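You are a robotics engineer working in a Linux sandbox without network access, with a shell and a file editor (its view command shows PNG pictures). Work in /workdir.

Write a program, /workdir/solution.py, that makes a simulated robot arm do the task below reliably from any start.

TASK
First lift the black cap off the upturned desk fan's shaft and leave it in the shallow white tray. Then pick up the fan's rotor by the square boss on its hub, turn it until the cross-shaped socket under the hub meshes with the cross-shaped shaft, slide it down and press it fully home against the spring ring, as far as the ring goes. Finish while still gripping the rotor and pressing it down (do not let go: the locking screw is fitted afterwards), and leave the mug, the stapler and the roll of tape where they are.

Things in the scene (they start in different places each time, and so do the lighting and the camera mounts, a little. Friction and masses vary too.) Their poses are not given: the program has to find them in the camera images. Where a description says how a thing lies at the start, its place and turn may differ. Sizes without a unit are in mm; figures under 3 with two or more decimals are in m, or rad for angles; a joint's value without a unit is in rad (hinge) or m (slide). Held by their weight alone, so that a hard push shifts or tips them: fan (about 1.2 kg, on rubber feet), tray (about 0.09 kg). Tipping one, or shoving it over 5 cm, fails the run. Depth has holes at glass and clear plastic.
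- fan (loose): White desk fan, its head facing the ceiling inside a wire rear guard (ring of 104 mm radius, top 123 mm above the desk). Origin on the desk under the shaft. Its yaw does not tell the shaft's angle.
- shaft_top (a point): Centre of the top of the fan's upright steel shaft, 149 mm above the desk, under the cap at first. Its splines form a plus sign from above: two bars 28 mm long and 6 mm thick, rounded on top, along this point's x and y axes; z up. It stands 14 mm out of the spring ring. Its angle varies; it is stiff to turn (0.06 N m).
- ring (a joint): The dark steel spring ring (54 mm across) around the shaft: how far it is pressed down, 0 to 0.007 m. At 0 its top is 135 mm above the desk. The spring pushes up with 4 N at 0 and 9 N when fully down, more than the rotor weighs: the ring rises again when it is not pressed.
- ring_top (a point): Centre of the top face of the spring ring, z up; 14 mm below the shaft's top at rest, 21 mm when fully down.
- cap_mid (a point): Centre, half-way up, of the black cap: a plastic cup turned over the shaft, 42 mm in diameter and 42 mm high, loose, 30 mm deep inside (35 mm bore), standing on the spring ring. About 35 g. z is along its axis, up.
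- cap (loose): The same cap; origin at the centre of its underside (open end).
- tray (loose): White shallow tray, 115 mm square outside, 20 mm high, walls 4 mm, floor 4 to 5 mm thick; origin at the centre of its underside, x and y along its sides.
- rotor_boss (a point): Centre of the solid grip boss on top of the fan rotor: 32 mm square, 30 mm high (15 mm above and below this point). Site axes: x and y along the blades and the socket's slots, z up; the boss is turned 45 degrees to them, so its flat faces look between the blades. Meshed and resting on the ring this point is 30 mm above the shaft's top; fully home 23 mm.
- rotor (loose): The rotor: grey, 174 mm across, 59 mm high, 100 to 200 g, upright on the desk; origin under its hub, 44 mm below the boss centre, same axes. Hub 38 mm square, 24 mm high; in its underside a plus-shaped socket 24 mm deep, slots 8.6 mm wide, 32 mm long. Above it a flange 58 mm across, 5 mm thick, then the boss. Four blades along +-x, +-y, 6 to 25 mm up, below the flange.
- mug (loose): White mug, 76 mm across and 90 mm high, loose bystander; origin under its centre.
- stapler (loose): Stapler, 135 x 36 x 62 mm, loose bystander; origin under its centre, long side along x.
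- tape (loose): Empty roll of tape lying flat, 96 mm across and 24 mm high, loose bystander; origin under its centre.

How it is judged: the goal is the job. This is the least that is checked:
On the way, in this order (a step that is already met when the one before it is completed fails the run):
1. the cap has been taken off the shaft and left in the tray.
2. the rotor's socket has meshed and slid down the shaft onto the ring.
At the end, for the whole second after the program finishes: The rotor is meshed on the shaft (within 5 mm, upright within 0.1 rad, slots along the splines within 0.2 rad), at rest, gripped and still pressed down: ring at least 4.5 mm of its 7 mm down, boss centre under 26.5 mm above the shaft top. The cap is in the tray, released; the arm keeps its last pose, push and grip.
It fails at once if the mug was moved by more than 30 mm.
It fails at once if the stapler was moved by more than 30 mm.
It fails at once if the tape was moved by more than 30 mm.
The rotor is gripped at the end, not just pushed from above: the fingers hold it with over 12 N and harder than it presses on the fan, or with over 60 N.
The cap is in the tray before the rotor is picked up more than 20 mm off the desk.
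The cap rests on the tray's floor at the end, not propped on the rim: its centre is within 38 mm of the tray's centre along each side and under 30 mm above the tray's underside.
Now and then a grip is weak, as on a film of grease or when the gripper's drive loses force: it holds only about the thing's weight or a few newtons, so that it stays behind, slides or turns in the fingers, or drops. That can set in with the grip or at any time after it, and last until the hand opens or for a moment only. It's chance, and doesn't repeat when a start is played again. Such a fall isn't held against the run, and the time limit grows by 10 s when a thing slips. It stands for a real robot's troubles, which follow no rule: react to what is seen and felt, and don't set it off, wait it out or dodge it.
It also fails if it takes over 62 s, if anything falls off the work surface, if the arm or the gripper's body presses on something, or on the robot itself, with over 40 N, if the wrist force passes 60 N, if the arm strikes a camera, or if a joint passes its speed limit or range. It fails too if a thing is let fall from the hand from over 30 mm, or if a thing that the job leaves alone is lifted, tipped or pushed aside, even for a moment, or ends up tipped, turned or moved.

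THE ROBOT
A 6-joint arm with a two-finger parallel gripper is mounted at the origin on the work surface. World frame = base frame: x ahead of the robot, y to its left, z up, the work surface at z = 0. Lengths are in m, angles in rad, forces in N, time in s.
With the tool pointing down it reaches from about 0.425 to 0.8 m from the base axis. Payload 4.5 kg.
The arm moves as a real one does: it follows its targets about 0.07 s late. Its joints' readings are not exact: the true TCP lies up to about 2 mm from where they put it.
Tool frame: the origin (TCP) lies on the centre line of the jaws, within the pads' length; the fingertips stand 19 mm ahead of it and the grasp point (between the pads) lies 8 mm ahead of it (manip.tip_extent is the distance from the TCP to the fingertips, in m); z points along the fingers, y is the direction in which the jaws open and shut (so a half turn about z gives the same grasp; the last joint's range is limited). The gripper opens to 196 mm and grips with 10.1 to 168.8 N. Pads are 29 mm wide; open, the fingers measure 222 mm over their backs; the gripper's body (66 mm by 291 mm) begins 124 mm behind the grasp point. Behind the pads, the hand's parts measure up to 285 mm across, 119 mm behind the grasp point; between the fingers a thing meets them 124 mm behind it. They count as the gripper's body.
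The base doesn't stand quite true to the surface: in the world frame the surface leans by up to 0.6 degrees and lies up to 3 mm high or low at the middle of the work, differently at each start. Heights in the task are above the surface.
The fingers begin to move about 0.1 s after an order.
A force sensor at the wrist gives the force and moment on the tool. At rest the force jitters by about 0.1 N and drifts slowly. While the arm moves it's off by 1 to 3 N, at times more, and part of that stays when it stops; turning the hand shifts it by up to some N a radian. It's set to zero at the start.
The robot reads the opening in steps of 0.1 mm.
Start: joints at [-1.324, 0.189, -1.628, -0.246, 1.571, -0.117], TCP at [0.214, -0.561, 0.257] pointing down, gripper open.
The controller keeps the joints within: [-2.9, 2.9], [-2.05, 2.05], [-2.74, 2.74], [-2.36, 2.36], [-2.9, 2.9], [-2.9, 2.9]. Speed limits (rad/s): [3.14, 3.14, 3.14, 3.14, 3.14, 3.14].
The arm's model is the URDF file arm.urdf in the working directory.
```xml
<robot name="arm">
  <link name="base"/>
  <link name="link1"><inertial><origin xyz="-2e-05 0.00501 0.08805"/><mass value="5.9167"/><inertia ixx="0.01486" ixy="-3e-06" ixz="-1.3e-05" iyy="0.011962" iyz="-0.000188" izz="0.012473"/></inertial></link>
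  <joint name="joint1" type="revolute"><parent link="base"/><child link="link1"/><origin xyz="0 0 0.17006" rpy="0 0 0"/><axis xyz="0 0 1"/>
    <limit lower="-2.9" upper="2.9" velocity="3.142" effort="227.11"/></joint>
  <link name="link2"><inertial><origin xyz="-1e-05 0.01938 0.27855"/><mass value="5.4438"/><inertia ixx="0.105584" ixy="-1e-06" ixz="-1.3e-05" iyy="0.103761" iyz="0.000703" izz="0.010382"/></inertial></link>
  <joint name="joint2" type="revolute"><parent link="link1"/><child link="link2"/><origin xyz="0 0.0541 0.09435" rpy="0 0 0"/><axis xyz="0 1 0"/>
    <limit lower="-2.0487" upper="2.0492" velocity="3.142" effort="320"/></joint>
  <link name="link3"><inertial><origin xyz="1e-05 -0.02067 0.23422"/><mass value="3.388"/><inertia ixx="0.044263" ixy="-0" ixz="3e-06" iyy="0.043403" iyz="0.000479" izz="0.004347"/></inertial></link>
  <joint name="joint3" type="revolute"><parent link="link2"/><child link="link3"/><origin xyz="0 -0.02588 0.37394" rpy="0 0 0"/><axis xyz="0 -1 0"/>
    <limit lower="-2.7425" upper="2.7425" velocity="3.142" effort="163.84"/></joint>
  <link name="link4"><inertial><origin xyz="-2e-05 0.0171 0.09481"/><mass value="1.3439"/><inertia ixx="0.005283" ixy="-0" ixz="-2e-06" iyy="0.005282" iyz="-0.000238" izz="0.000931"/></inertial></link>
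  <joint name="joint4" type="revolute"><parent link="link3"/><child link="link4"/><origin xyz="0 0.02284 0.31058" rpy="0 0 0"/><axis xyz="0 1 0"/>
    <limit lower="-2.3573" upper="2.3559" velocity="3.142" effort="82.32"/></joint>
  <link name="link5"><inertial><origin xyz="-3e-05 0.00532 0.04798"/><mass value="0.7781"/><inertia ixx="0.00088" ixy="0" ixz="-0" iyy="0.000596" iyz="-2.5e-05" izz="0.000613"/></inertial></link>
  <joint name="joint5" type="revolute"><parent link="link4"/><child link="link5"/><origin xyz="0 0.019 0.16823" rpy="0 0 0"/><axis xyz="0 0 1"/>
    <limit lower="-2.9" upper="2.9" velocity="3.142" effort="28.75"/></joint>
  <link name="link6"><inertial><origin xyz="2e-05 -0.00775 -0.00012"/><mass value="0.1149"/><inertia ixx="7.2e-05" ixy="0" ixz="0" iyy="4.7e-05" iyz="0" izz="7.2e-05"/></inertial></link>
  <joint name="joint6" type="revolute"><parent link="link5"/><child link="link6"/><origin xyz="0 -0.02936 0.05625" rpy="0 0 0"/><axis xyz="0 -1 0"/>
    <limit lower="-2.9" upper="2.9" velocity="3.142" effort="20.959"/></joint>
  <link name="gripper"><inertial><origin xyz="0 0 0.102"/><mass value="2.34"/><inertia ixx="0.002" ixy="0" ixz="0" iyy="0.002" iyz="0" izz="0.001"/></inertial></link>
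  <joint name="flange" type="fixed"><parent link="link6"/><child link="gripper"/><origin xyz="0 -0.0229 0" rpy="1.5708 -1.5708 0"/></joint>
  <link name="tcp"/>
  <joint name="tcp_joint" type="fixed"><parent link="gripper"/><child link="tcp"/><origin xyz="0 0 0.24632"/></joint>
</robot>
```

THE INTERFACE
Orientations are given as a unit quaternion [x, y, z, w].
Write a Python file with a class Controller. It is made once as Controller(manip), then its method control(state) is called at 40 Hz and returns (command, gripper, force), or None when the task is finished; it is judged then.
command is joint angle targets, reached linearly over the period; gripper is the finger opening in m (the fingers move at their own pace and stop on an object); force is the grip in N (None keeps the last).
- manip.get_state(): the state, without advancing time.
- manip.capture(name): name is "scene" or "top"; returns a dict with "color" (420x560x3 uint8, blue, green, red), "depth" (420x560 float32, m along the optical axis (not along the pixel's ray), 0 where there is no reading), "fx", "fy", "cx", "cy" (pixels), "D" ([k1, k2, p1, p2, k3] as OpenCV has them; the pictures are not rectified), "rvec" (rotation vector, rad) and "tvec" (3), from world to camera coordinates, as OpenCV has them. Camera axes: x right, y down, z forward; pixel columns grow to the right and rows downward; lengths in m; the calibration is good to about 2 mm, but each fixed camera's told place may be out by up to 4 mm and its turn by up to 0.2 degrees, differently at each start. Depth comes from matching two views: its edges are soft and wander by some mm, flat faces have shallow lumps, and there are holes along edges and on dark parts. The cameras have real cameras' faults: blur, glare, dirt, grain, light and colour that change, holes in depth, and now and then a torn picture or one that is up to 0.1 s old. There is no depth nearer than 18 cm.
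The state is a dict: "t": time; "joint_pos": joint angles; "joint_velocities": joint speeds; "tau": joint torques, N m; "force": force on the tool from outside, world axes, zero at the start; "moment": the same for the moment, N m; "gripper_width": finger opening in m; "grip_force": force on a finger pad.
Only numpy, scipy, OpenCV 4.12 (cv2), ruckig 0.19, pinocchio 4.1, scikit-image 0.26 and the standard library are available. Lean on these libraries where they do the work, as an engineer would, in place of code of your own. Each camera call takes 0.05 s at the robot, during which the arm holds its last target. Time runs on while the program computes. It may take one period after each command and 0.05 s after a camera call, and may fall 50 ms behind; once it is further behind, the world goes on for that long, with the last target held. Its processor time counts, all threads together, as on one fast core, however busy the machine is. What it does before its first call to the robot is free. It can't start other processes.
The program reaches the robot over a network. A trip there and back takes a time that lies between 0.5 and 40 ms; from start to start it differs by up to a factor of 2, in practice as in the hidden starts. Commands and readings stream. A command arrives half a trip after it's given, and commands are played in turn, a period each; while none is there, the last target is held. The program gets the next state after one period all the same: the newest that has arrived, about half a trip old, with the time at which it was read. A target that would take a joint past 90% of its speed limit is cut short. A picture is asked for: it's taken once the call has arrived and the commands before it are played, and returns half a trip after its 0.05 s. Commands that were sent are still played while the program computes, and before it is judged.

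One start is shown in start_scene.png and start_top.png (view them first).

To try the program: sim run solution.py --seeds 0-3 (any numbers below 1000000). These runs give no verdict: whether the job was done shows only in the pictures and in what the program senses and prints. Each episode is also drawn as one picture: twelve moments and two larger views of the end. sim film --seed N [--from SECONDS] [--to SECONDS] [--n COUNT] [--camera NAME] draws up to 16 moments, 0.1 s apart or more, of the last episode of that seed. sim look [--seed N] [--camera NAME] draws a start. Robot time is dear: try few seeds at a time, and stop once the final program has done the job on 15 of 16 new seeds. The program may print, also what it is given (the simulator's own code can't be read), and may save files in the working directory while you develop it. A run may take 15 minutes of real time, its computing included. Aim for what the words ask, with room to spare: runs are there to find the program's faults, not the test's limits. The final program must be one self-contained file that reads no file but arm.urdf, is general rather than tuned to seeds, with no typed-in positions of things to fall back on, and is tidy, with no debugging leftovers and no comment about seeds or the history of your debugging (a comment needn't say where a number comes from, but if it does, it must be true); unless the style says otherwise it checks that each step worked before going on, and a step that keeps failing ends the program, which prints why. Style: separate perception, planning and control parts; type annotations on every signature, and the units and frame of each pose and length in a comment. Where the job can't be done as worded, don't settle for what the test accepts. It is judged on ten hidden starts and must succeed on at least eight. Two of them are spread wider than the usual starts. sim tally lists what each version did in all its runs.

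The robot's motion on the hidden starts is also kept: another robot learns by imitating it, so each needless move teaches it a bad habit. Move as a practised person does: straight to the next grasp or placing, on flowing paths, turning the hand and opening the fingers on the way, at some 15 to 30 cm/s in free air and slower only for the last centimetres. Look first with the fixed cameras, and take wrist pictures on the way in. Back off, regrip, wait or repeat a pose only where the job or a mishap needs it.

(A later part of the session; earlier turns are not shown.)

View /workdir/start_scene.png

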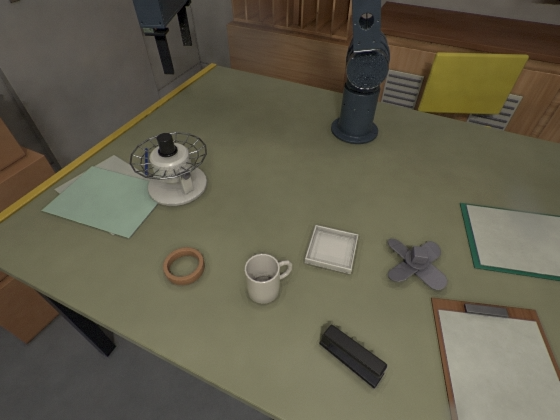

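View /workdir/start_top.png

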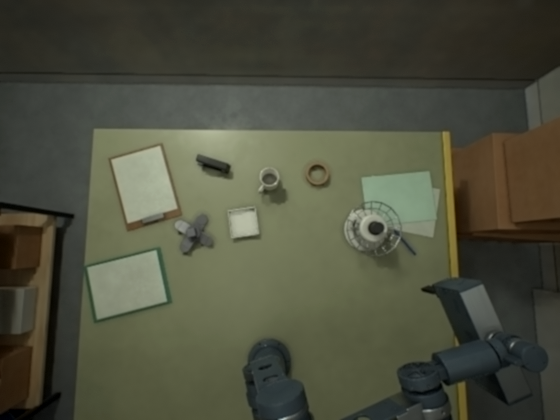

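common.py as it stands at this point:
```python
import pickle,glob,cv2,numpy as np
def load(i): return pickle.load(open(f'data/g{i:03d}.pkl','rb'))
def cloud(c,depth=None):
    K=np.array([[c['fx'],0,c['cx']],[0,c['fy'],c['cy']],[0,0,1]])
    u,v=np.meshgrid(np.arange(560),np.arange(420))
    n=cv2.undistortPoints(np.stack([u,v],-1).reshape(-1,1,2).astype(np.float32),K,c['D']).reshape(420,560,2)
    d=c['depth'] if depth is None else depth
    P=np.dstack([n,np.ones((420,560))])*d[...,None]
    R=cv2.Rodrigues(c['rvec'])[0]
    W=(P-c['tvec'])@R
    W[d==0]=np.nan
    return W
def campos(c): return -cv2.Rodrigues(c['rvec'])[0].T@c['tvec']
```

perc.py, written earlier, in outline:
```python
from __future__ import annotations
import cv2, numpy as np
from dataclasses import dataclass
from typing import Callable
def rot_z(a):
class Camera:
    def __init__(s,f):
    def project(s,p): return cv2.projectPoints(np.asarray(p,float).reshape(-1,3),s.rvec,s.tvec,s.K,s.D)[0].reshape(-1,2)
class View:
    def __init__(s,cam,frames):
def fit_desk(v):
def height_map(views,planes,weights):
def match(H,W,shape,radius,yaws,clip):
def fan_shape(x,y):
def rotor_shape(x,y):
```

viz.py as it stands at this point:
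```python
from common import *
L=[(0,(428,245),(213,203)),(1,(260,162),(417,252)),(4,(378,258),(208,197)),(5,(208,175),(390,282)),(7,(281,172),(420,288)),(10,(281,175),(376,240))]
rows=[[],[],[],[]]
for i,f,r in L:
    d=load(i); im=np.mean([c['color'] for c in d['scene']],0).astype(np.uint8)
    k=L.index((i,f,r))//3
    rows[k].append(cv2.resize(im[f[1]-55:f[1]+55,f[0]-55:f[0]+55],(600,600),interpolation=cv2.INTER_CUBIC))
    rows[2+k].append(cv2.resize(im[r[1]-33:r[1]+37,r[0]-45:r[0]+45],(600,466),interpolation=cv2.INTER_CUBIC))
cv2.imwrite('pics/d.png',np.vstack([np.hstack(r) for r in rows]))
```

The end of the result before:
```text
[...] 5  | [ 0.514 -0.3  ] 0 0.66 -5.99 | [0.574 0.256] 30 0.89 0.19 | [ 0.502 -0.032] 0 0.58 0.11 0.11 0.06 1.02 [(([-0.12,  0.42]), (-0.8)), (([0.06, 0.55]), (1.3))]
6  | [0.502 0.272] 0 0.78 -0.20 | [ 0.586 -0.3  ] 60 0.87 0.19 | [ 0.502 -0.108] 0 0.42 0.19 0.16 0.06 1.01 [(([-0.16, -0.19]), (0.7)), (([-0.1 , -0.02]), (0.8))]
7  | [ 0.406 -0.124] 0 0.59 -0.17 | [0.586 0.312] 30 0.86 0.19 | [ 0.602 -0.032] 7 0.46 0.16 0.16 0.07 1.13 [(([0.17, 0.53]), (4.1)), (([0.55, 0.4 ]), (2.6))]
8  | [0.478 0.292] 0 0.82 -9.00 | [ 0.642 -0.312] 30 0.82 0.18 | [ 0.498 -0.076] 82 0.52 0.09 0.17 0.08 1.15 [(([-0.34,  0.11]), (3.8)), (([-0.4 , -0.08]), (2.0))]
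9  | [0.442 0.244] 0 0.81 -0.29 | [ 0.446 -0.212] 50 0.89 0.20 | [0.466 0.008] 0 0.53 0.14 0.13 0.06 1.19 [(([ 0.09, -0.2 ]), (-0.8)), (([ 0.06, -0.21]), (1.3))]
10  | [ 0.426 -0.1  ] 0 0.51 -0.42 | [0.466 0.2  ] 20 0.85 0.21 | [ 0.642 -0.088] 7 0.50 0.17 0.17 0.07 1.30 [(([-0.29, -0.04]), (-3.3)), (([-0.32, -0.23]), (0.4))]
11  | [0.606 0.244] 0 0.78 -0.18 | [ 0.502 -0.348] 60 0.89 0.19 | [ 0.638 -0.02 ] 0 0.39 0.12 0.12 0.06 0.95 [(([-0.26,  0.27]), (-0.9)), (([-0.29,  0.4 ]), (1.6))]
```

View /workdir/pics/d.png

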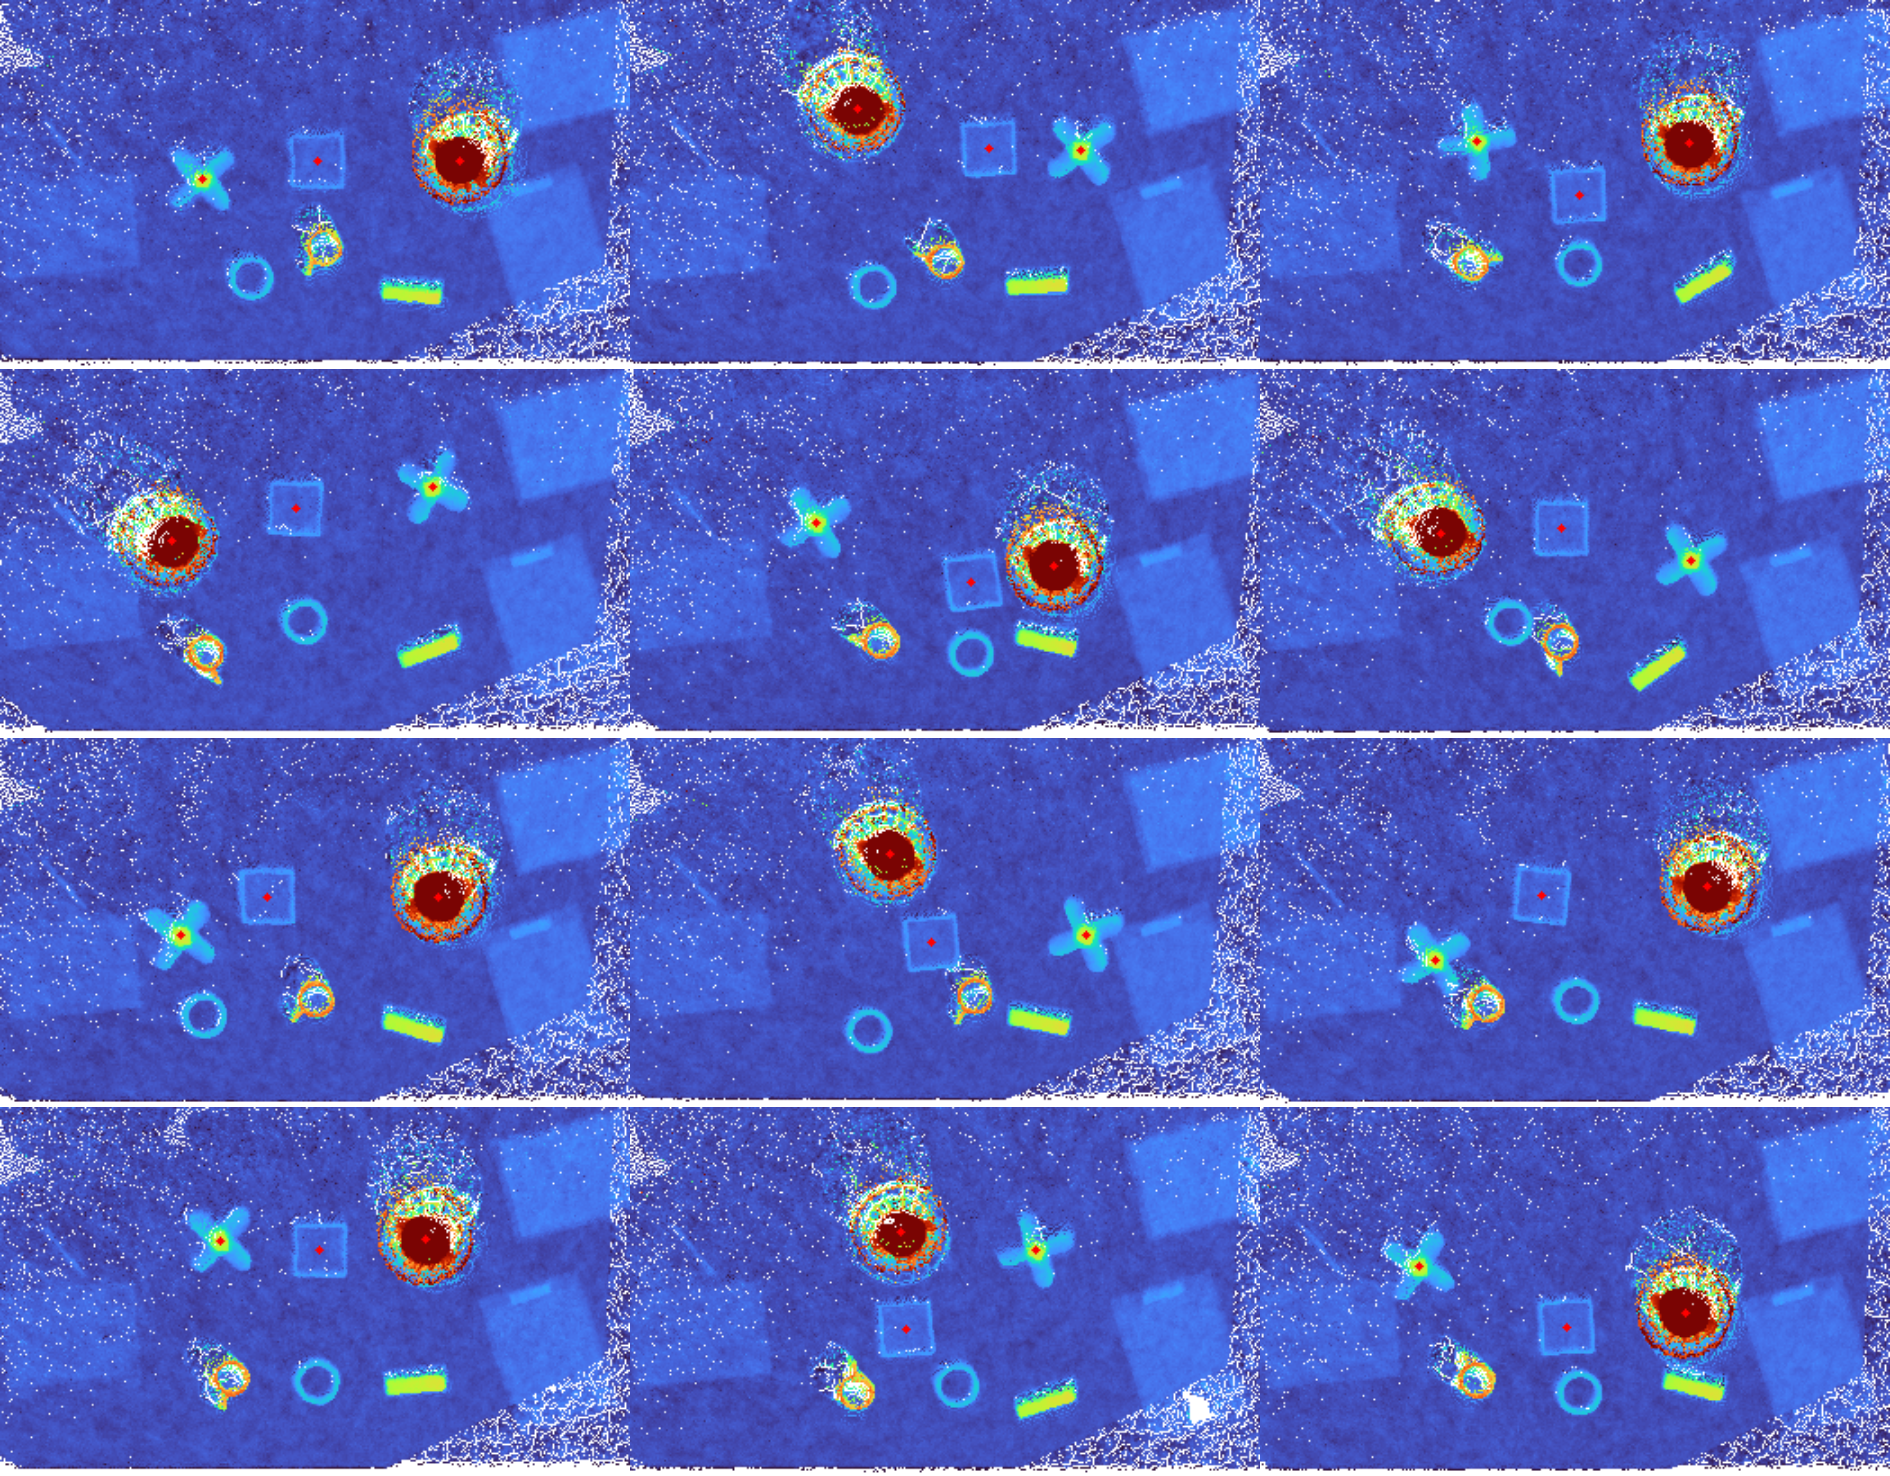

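```bash
cd /workdir; cat >> perc.py <<'E'

def ring_of(r,z,n=32,c=(0,0)):
    a=np.arange(n)*2*np.pi/n; return np.c_[c[0]+r*np.cos(a),c[1]+r*np.sin(a),np.full(n,z)]
def cylinder(r,z0,z1): return np.vstack([ring_of(r,z0),ring_of(r,z1)])
def box(a,b,z0,z1): return np.array([(x,y,z) for x in(-a,a) for y in(-b,b) for z in(z0,z1)])
def rotor_parts(w=.022,pitch=.37,zc=.0155,tip=.087,th=.0015):
    a=np.linspace(-np.pi/2,np.pi/2,11)
    uv=np.vstack([[.018,-w],np.c_[tip-w+w*np.cos(a),w*np.sin(a)],[.018,w]])
    b=np.vstack([np.c_[uv[:,0],uv[:,1]*np.cos(pitch)-t*np.sin(pitch),zc+uv[:,1]*np.sin(pitch)+t*np.cos(pitch)] for t in(-th,th)])
    return [b@rot_z(k*np.pi/2).T for k in range(4)]+[box(.019,.019,0,.024),cylinder(.029,.024,.029),box(.016,.016,.029,.059)@rot_z(np.pi/4).T]
def outline(cam,parts,hiders=(),step=1.5):
    px=[cam.project(p).astype(np.float32) for p in list(parts)+list(hiders)]
    hulls=[cv2.convexHull(p,returnPoints=False)[:,0] for p in px]
    planes=[]
    for p,h in zip(px,hulls):
        a=p[h]; e=np.roll(a,-1,0)-a; L=np.linalg.norm(e,axis=1); n=np.c_[e[:,1],-e[:,0]]/L[:,None]; planes.append((n,(n*a).sum(1),L))
    P=[];N=[]
    for i,part in enumerate(parts):
        n,_,L=planes[i]; cum=np.r_[0,np.cumsum(L)]; s=np.arange(step/2,cum[-1],step); k=np.searchsorted(cum,s)-1; f=((s-cum[k])/L[k])[:,None]
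        h=hulls[i]; a,b=h[k],np.roll(h,-1)[k]
        q=px[i][a]*(1-f)+px[i][b]*f; keep=np.ones(len(s),bool)
        for j,(m,o,_) in enumerate(planes):
            if j!=i: keep&=(q@m.T-o).max(1)>1.0
        P.append((part[a]*(1-f)+part[b]*f)[keep]); N.append(n[k][keep])
    return np.vstack(P),np.vstack(N)
def features(color):
    l=np.log(color+12); m=l.mean(2)
    return np.dstack([m,3*(l[...,1]-l[...,0]),3*(l[...,1]-l[...,2])]).astype(np.float32)
def edge_offsets(img,q,n,reach):
    s=np.arange(-reach-.75,reach+.76,.25); xy=(q[:,None]+n[:,None]*s[:,None]).astype(np.float32)
    pr=cv2.remap(img,xy[...,0],xy[...,1],cv2.INTER_CUBIC).reshape(len(q),len(s),-1)
    g=np.linalg.norm(pr[:,4:]-pr[:,:-4],axis=2); s=s[2:-2]
    k=(g*np.exp(-.5*(s/reach)**2))[:,1:-1].argmax(1)+1; r=np.arange(len(q))
    k=np.clip(k+np.argmax([g[r,k-1],g[r,k],g[r,k+1]],0)-1,1,len(s)-2)
    a,b,c=g[r,k-1],g[r,k],g[r,k+1]; ok=(b>=a)&(b>=c)
    return s[k]+.25*np.clip(.5*(a-c)/np.minimum(a-2*b+c,-1e-9),-1,1), b*ok
def fit_outline(cam,img,groups,pose,free=(0,1,3),hiders=(),reaches=(4,2.5,1.5,1.5),dbg=None):
    pose=np.array(pose,float); free=list(free)
    for reach in reaches:
        R=rot_z(pose[3]); o=[outline(cam,[p@R.T+pose[:3] for p in g],hiders) for g in groups]
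        P=np.vstack([a for a,_ in o]); n=np.vstack([b for _,b in o]); q=cam.project(P)
        d,g=edge_offsets(img,q,n,reach)
        moves=[np.eye(3)[0],np.eye(3)[1],np.eye(3)[2],np.cross([0,0,1],P-pose[:3])]
        J=np.stack([((cam.project(P+1e-4*moves[k])-q)*n).sum(1)/1e-4 for k in free],1)
        w0=np.minimum(g/np.median(g+1e-6),1); x=np.zeros(len(free))
        for sc in(reach,reach/2,reach/3,reach/4):
            w=w0/(1+((d-J@x)/sc)**2); x=np.linalg.solve(J.T@(J*w[:,None])+1e-3*np.eye(len(free)),J.T@(w*d))
        pose[free]+=x
    res=d-J@x
    if dbg is not None: dbg.append((q,q+n*d[:,None],w))
    return pose,float(np.mean((abs(res)<.6)&(w0>.2))),res
E
cat > t2.py <<'E'
from common import *; from perc import *; import time
from scipy.optimize import minimize
F=[(.506,.32),(.39,-.196),(.466,.252),(.53,-.32),(.586,.24),(.514,-.3),(.502,.272),(.406,-.124),(.478,.292),(.442,.244),(.426,-.1),(.606,.244)]
Ro=[(.546,-.252,40),(.482,.3,40),(.462,-.22,10),(.41,.26,60),(.49,-.288,30),(.574,.256,30),(.586,-.3,60),(.586,.312,30),(.642,-.312,30),(.446,-.212,50),(.466,.2,20),(.502,-.348,60)]
D=[]
for i in range(12):
    d=load(i); V=[View(Camera(d[n][0]),d[n]) for n in('scene','top')]; D.append((V,[fit_desk(v) for v in V],[features(v.color) for v in V]))
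def show(v,dbg,c,R=45,S=5):
    c=np.round(c).astype(int); im=cv2.resize(v.color[c[1]-R:c[1]+R,c[0]-R:c[0]+R].astype(np.uint8),None,fx=S,fy=S,interpolation=cv2.INTER_CUBIC)
    for p in dbg[-1][0]: cv2.circle(im,tuple(np.round((p-c+R+.5)*S-.5).astype(int)),1,(0,0,255),-1)
    return im
if __name__=='__main__':
  def run(par,cams=(0,),ims=None):
    tot=[];out=[]
    for (V,P,I),r in zip(D,Ro):
        o=[]
        for k in cams:
            dbg=[]
            p,q,res=fit_outline(V[k].camera,I[k],[rotor_parts(*par)],[r[0],r[1],P[k]@[r[0],r[1],1],np.radians(r[2])],dbg=dbg); tot.append(np.mean(np.minimum(res**2,.5))); o.append((p,q))
            if ims is not None and k==0: ims.append(show(V[k],dbg,V[k].camera.project(p[:3])[0]))
        out.append(o)
    return np.mean(tot),out
  print(run((.022,.37,.0155,.087))[0],run((.022,-.37,.0155,.087))[0])
  s=1 if run((.022,.37,.0155,.087))[0]<run((.022,-.37,.0155,.087))[0] else -1
  sc=np.array([.002,.05,.002,.002]); x0=np.array([.022,s*.37,.0155,.087])
  r=minimize(lambda x:run(x0+x*sc)[0],np.zeros(4),method='Nelder-Mead',options=dict(maxfev=90,initial_simplex=np.vstack([np.zeros(4),np.eye(4)])))
  par=x0+r.x*sc; print(par,r.fun); ims=[]
  for o in run(par,(0,1),ims)[1]: print((o[0][0]*[1e3,1e3,1e3,57.3]).round(1),((o[1][0]-o[0][0])*[1e3,1e3,1e3,57.3]).round(1),round(o[0][1],2),round(o[1][1],2))
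  cv2.imwrite('pics/d.png',np.vstack([np.hstack(ims[i:i+4]) for i in range(0,12,4)]))
E
OMP_NUM_THREADS=1 python t2.py
```

View /workdir/pics/d.png

```text
0.12418297631626528 0.33079140077107666
[0.02246069 0.35315998 0.01778537 0.08594841] 0.09568049595810062
[ 546.5 -250.3    3.6   41.2] [ 8.8 -0.4 -1.5 -2.6] 0.95 0.82
[486.7 300.6  -2.2  37. ] [-2.5 -3.8 -2.3 -1.1] 0.98 0.81
[ 463.3 -217.7   -6.7    7.4] [ 5.7 -5.1  8.2 -1.8] 0.98 0.71
[414.8 257.   -3.5  61.3] [-1.   6.2  3.4 -0.3] 0.94 0.78
[ 494.2 -285.2    6.2   31.3] [-4.6 -1.7  0.6 -3.5] 0.91 0.89
[575.4 256.4   1.   31.2] [-1.2 -0.1  2.8 -1.7] 0.94 0.69
[ 592.4 -294.1    1.6   53.5] [-5.4 -6.7 -0.7  1.5] 0.79 0.66
[589.7 310.5   7.   21.6] [-4.1 -0.4 -1.9  1.5] 0.96 0.72
[ 641.9 -310.2    2.7   30.4] [-3.6 -3.  -0.9 -1.8] 0.8 0.64
[ 4.508e+02 -2.095e+02 -2.000e-01  4.640e+01] [-7.3 -0.9  2.2 -0.9] 0.86 0.77
[466.7 201.   -3.   14.8] [ 8.7 -3.1  3.1 -1.9] 0.95 0.71
[ 504.  -345.6   -2.3   57.7] [ 1.6 -2.4  1.7 -1.8] 0.95 0.77
```

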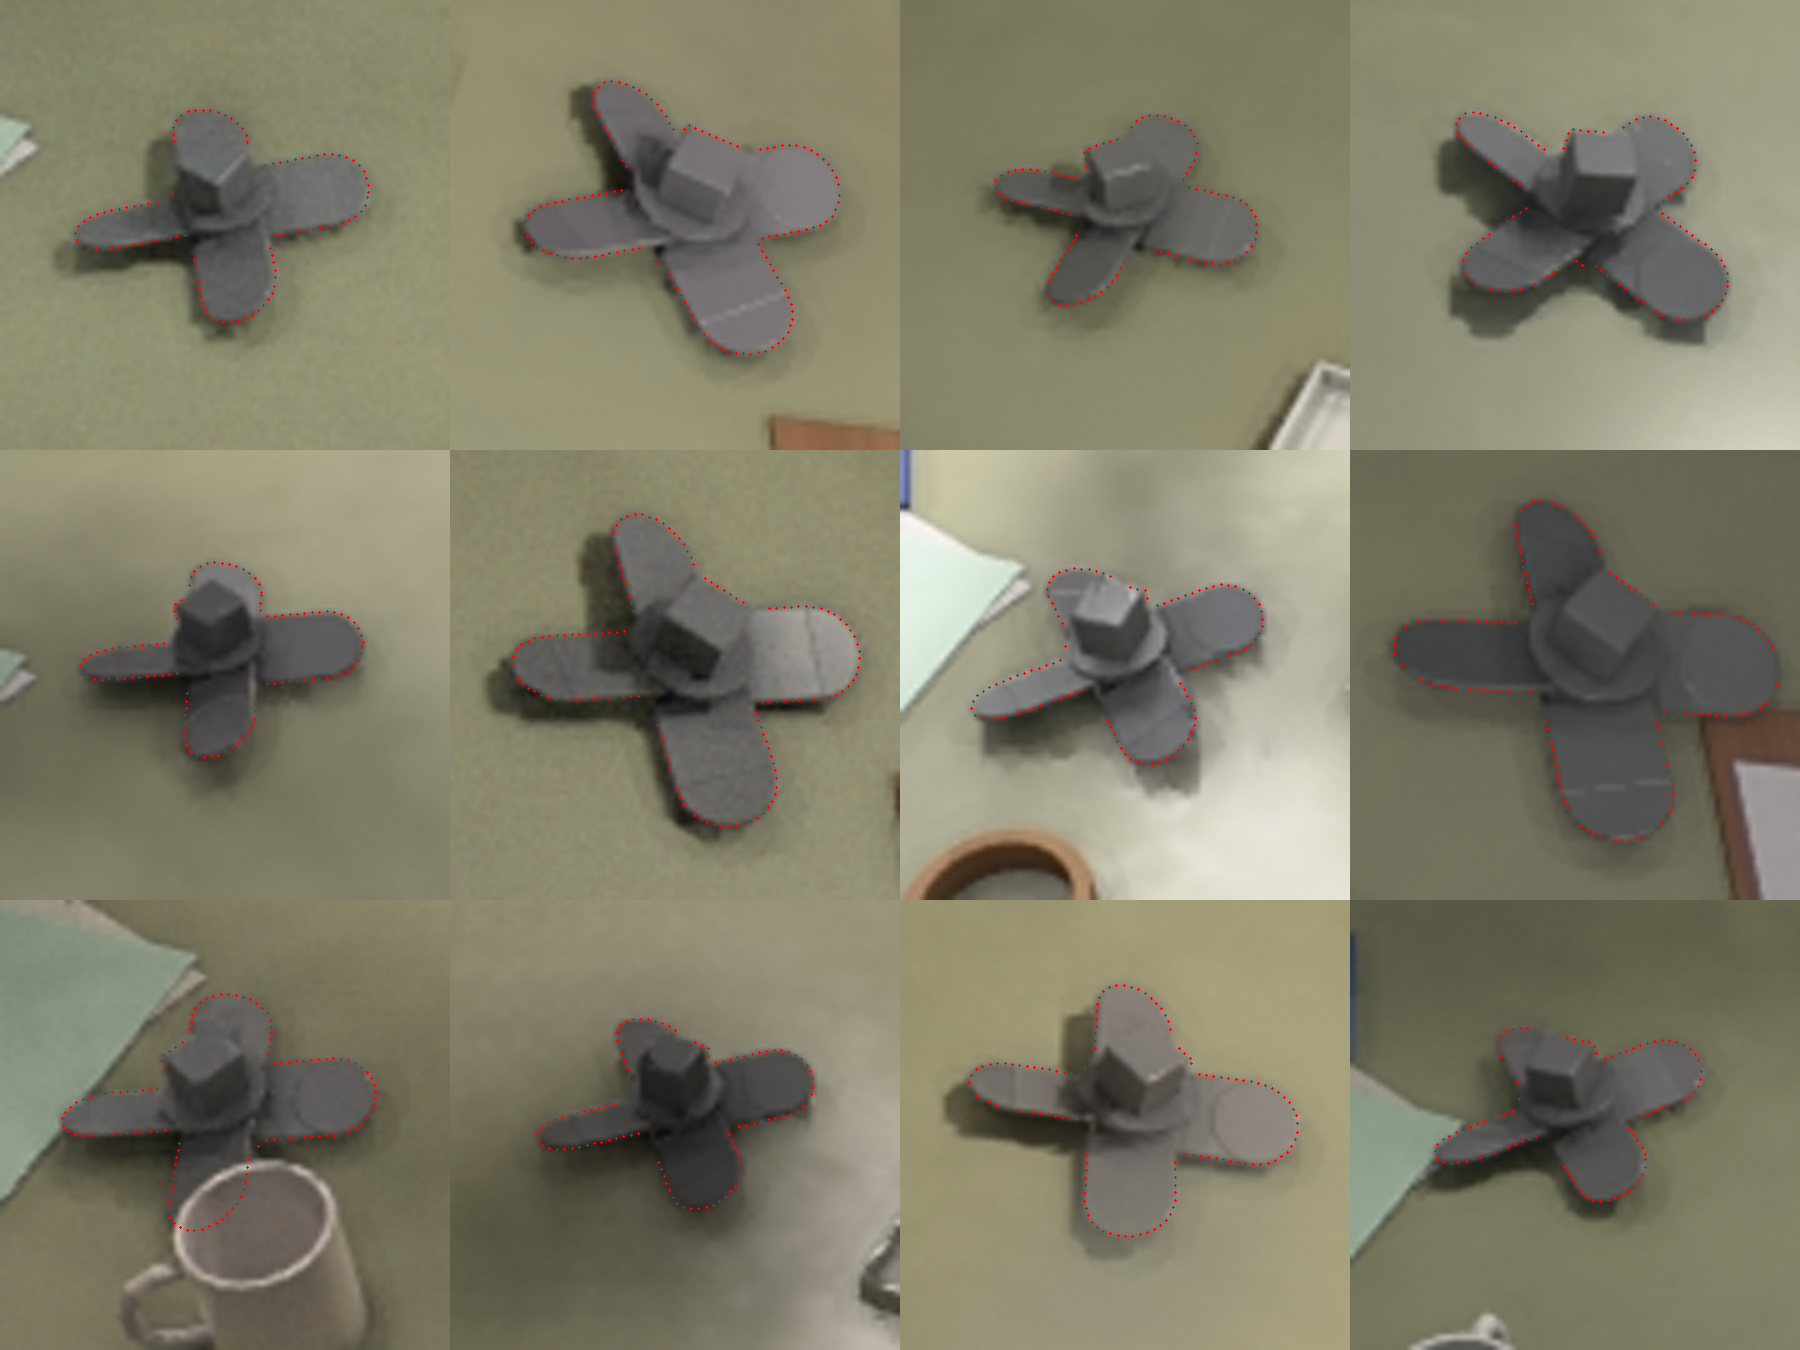

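```bash
cd /workdir; cat > kin.py <<'E'
import pinocchio as pin, numpy as np
m=pin.buildModelFromUrdf('arm.urdf'); d=m.createData(); f=m.getFrameId('tcp')
def fk(q): pin.framesForwardKinematics(m,d,q); return d.oMf[f].copy()
q0=np.array([-1.324,0.189,-1.628,-0.246,1.571,-0.117])
def ik(p,yaw,q):
    c,s=np.cos(yaw),np.sin(yaw); R=np.array([[c,s,0],[s,-c,0],[0,0,-1.]])
    for i in range(30):
        T=fk(q); e=np.r_[p-T.translation,pin.log3(R@T.rotation.T)]
        J=pin.computeFrameJacobian(m,d,q,f,pin.LOCAL_WORLD_ALIGNED); q=q+.5*np.linalg.solve(J.T@J+1e-6*np.eye(6),J.T@e)
    return q,np.linalg.norm(e)
if __name__=='__main__':
    T=fk(q0); print(T); y=np.arctan2(T.rotation[1,0],T.rotation[0,0]); print(y)
    for r in(.3,.35,.4,.6,.75,.8,.83):
        for z in(.04,.17,.27): q,e=ik(np.array([r,0,z]),y+1.3,q0*[0,1,1,1,1,1]); print(r,z,q.round(2),round(e,5))
E
python kin.py
cat > t3.py <<'E'
from t2 import *
def fan(hr=.048,hz=.122,rb=.127,br=.08,bz=.012,top=.128,tr=.042):
    dark=[cylinder(.027,rb,.135),cylinder(.021,.135,.177)]
    return dark,[np.vstack([cylinder(hr,.10,hz),ring_of(tr,top)])],[cylinder(br,.004,bz)]
ims=[]
for (V,P,I),r in zip(D,F):
    o=[]
    for k in (0,1):
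        dbg=[]
        p,q,res=fit_outline(V[k].camera,V[k].color,[fan()[0]],[r[0],r[1],P[k]@[r[0],r[1],1],0],free=(0,1),dbg=dbg); o.append((p,q))
        if k==0:
            pts=V[k].points[V[k].valid]-p[:3]; rr=np.hypot(pts[:,0],pts[:,1])
            print(np.round([1e3*np.median(pts[(rr>a)&(rr<b)&(pts[:,2]>c)&(pts[:,2]<e),2]) for a,b,c,e in((0,.012,.16,.2),(.031,.04,.11,.14),(.06,.072,0,.03))],1),end=' ')
            dbg[-1]=(np.vstack([dbg[-1][0]]+[V[k].camera.project(outline(V[k].camera,[g[0]+p[:3]])[0]) for g in fan()[1:]]),)
            ims.append(show(V[k],dbg,V[k].camera.project(p[:3]+[0,0,.09])[0]))
    print((o[0][0]*1e3).round(1),((o[1][0]-o[0][0])*1e3).round(1),round(o[0][1],2),round(o[1][1],2))
cv2.imwrite('pics/d.png',np.vstack([np.hstack(ims[i:i+4]) for i in range(0,12,4)]))
E
python t3.py
```

View /workdir/pics/d.png

```text
  R =
    0.355821    -0.934554  0.000151178
   -0.934554    -0.355821  0.000248566
-0.000178506 -0.000229729           -1
  p =  0.213572 -0.560702   0.25737

-1.2070036737703398
0.3 0.04 [-0.24 -0.04 -2.91 -1.3   1.57 -0.33] 0.0
0.3 0.17 [-0.24 -0.66 -2.53 -0.3   1.57 -0.33] 0.0
0.3 0.27 [-0.24 -0.71 -2.21  0.06  1.57 -0.33] 0.0
0.35 0.04 [-0.2   0.09 -2.77 -1.29  1.57 -0.29] 0.0
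0.35 0.17 [-0.2  -0.45 -2.46 -0.44  1.57 -0.29] 0.0
0.35 0.27 [-0.2  -0.54 -2.16 -0.05  1.57 -0.29] 0.0
0.4 0.04 [-0.18  0.18 -2.63 -1.24  1.57 -0.27] 0.0
0.4 0.17 [-0.18 -0.27 -2.37 -0.53  1.57 -0.27] 0.0
0.4 0.27 [-0.18 -0.38 -2.09 -0.14  1.57 -0.27] 0.0
0.6 0.04 [-0.12  0.52 -1.98 -0.93  1.57 -0.21] 0.0
0.6 0.17 [-0.12  0.28 -1.82 -0.52  1.57 -0.21] 0.0
0.6 0.27 [-0.12  0.18 -1.6  -0.21  1.57 -0.21] 0.0
0.75 0.04 [-0.09  0.81 -1.39 -0.63  1.57 -0.19] 0.0
0.75 0.17 [-0.09  0.65 -1.23 -0.31  1.57 -0.19] 0.0
0.75 0.27 [-0.09  0.6  -0.98 -0.01  1.57 -0.19] 0.0
0.8 0.04 [-0.09  0.93 -1.14 -0.5   1.57 -0.18] 0.0
0.8 0.17 [-0.09  0.8  -0.96 -0.19  1.57 -0.18] 0.0
0.8 0.27 [-0.09  0.79 -0.66  0.13  1.57 -0.18] 0.0
0.83 0.04 [-0.08  1.01 -0.96 -0.41  1.57 -0.18] 0.0
0.83 0.17 [-0.08  0.9  -0.76 -0.09  1.57 -0.18] 0.0
0.83 0.27 [-0.08  0.95 -0.34  0.28  1.57 -0.18] 0.0
[176.2 125.4  19. ] [502.  318.5   8.6   0. ] [ 5.9  1.4 -2.5  0. ] 0.68 0.97
[176.8 125.   21.4] [ 390.  -193.8   -4.2    0. ] [ 1.8 -3.3 -2.   0. ] 0.65 0.95
[177.7 125.1  20.6] [461.4 252.3  -1.4   0. ] [ 8.3 -2.   6.6  0. ] 0.6 0.88
[177.3 126.1  20.7] [ 529.4 -323.1   -5.4    0. ] [1.6 8.3 2.5 0. ] 0.76 0.81
[177.5 124.5  18.9] [584.5 241.2   5.7   0. ] [ 0.9 -1.5 -0.2  0. ] 0.52 0.81
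[176.1 125.   20.1] [ 508.7 -303.6   -2.9    0. ] [0.5 3.6 1.3 0. ] 0.65 0.76
[176.6 124.4  20.1] [ 5.001e+02  2.743e+02 -1.000e-01  0.000e+00] [-2.7  0.5  0.9  0. ] 0.54 0.76
[176.4 124.4  21. ] [ 406.1 -124.6    2.5    0. ] [ 1.8 -3.  -2.1  0. ] 0.71 1.0
[177.2 124.5  19.5] [478.8 292.8   4.8   0. ] [-2.1  1.6 -2.7  0. ] 0.81 0.71
[175.9 124.8  19.6] [444.2 242.7  -1.9   0. ] [-3.7  0.8  2.1  0. ] 0.62 0.96
[177.4 125.5  19.5] [ 421.5 -100.3   -2.6    0. ] [10.5  0.2  4.1  0. ] 0.86 0.9
[177.2 125.5  18.9] [604.  242.6  -0.    0. ] [ 1.6 -3.3  3.1  0. ] 0.62 0.74
```

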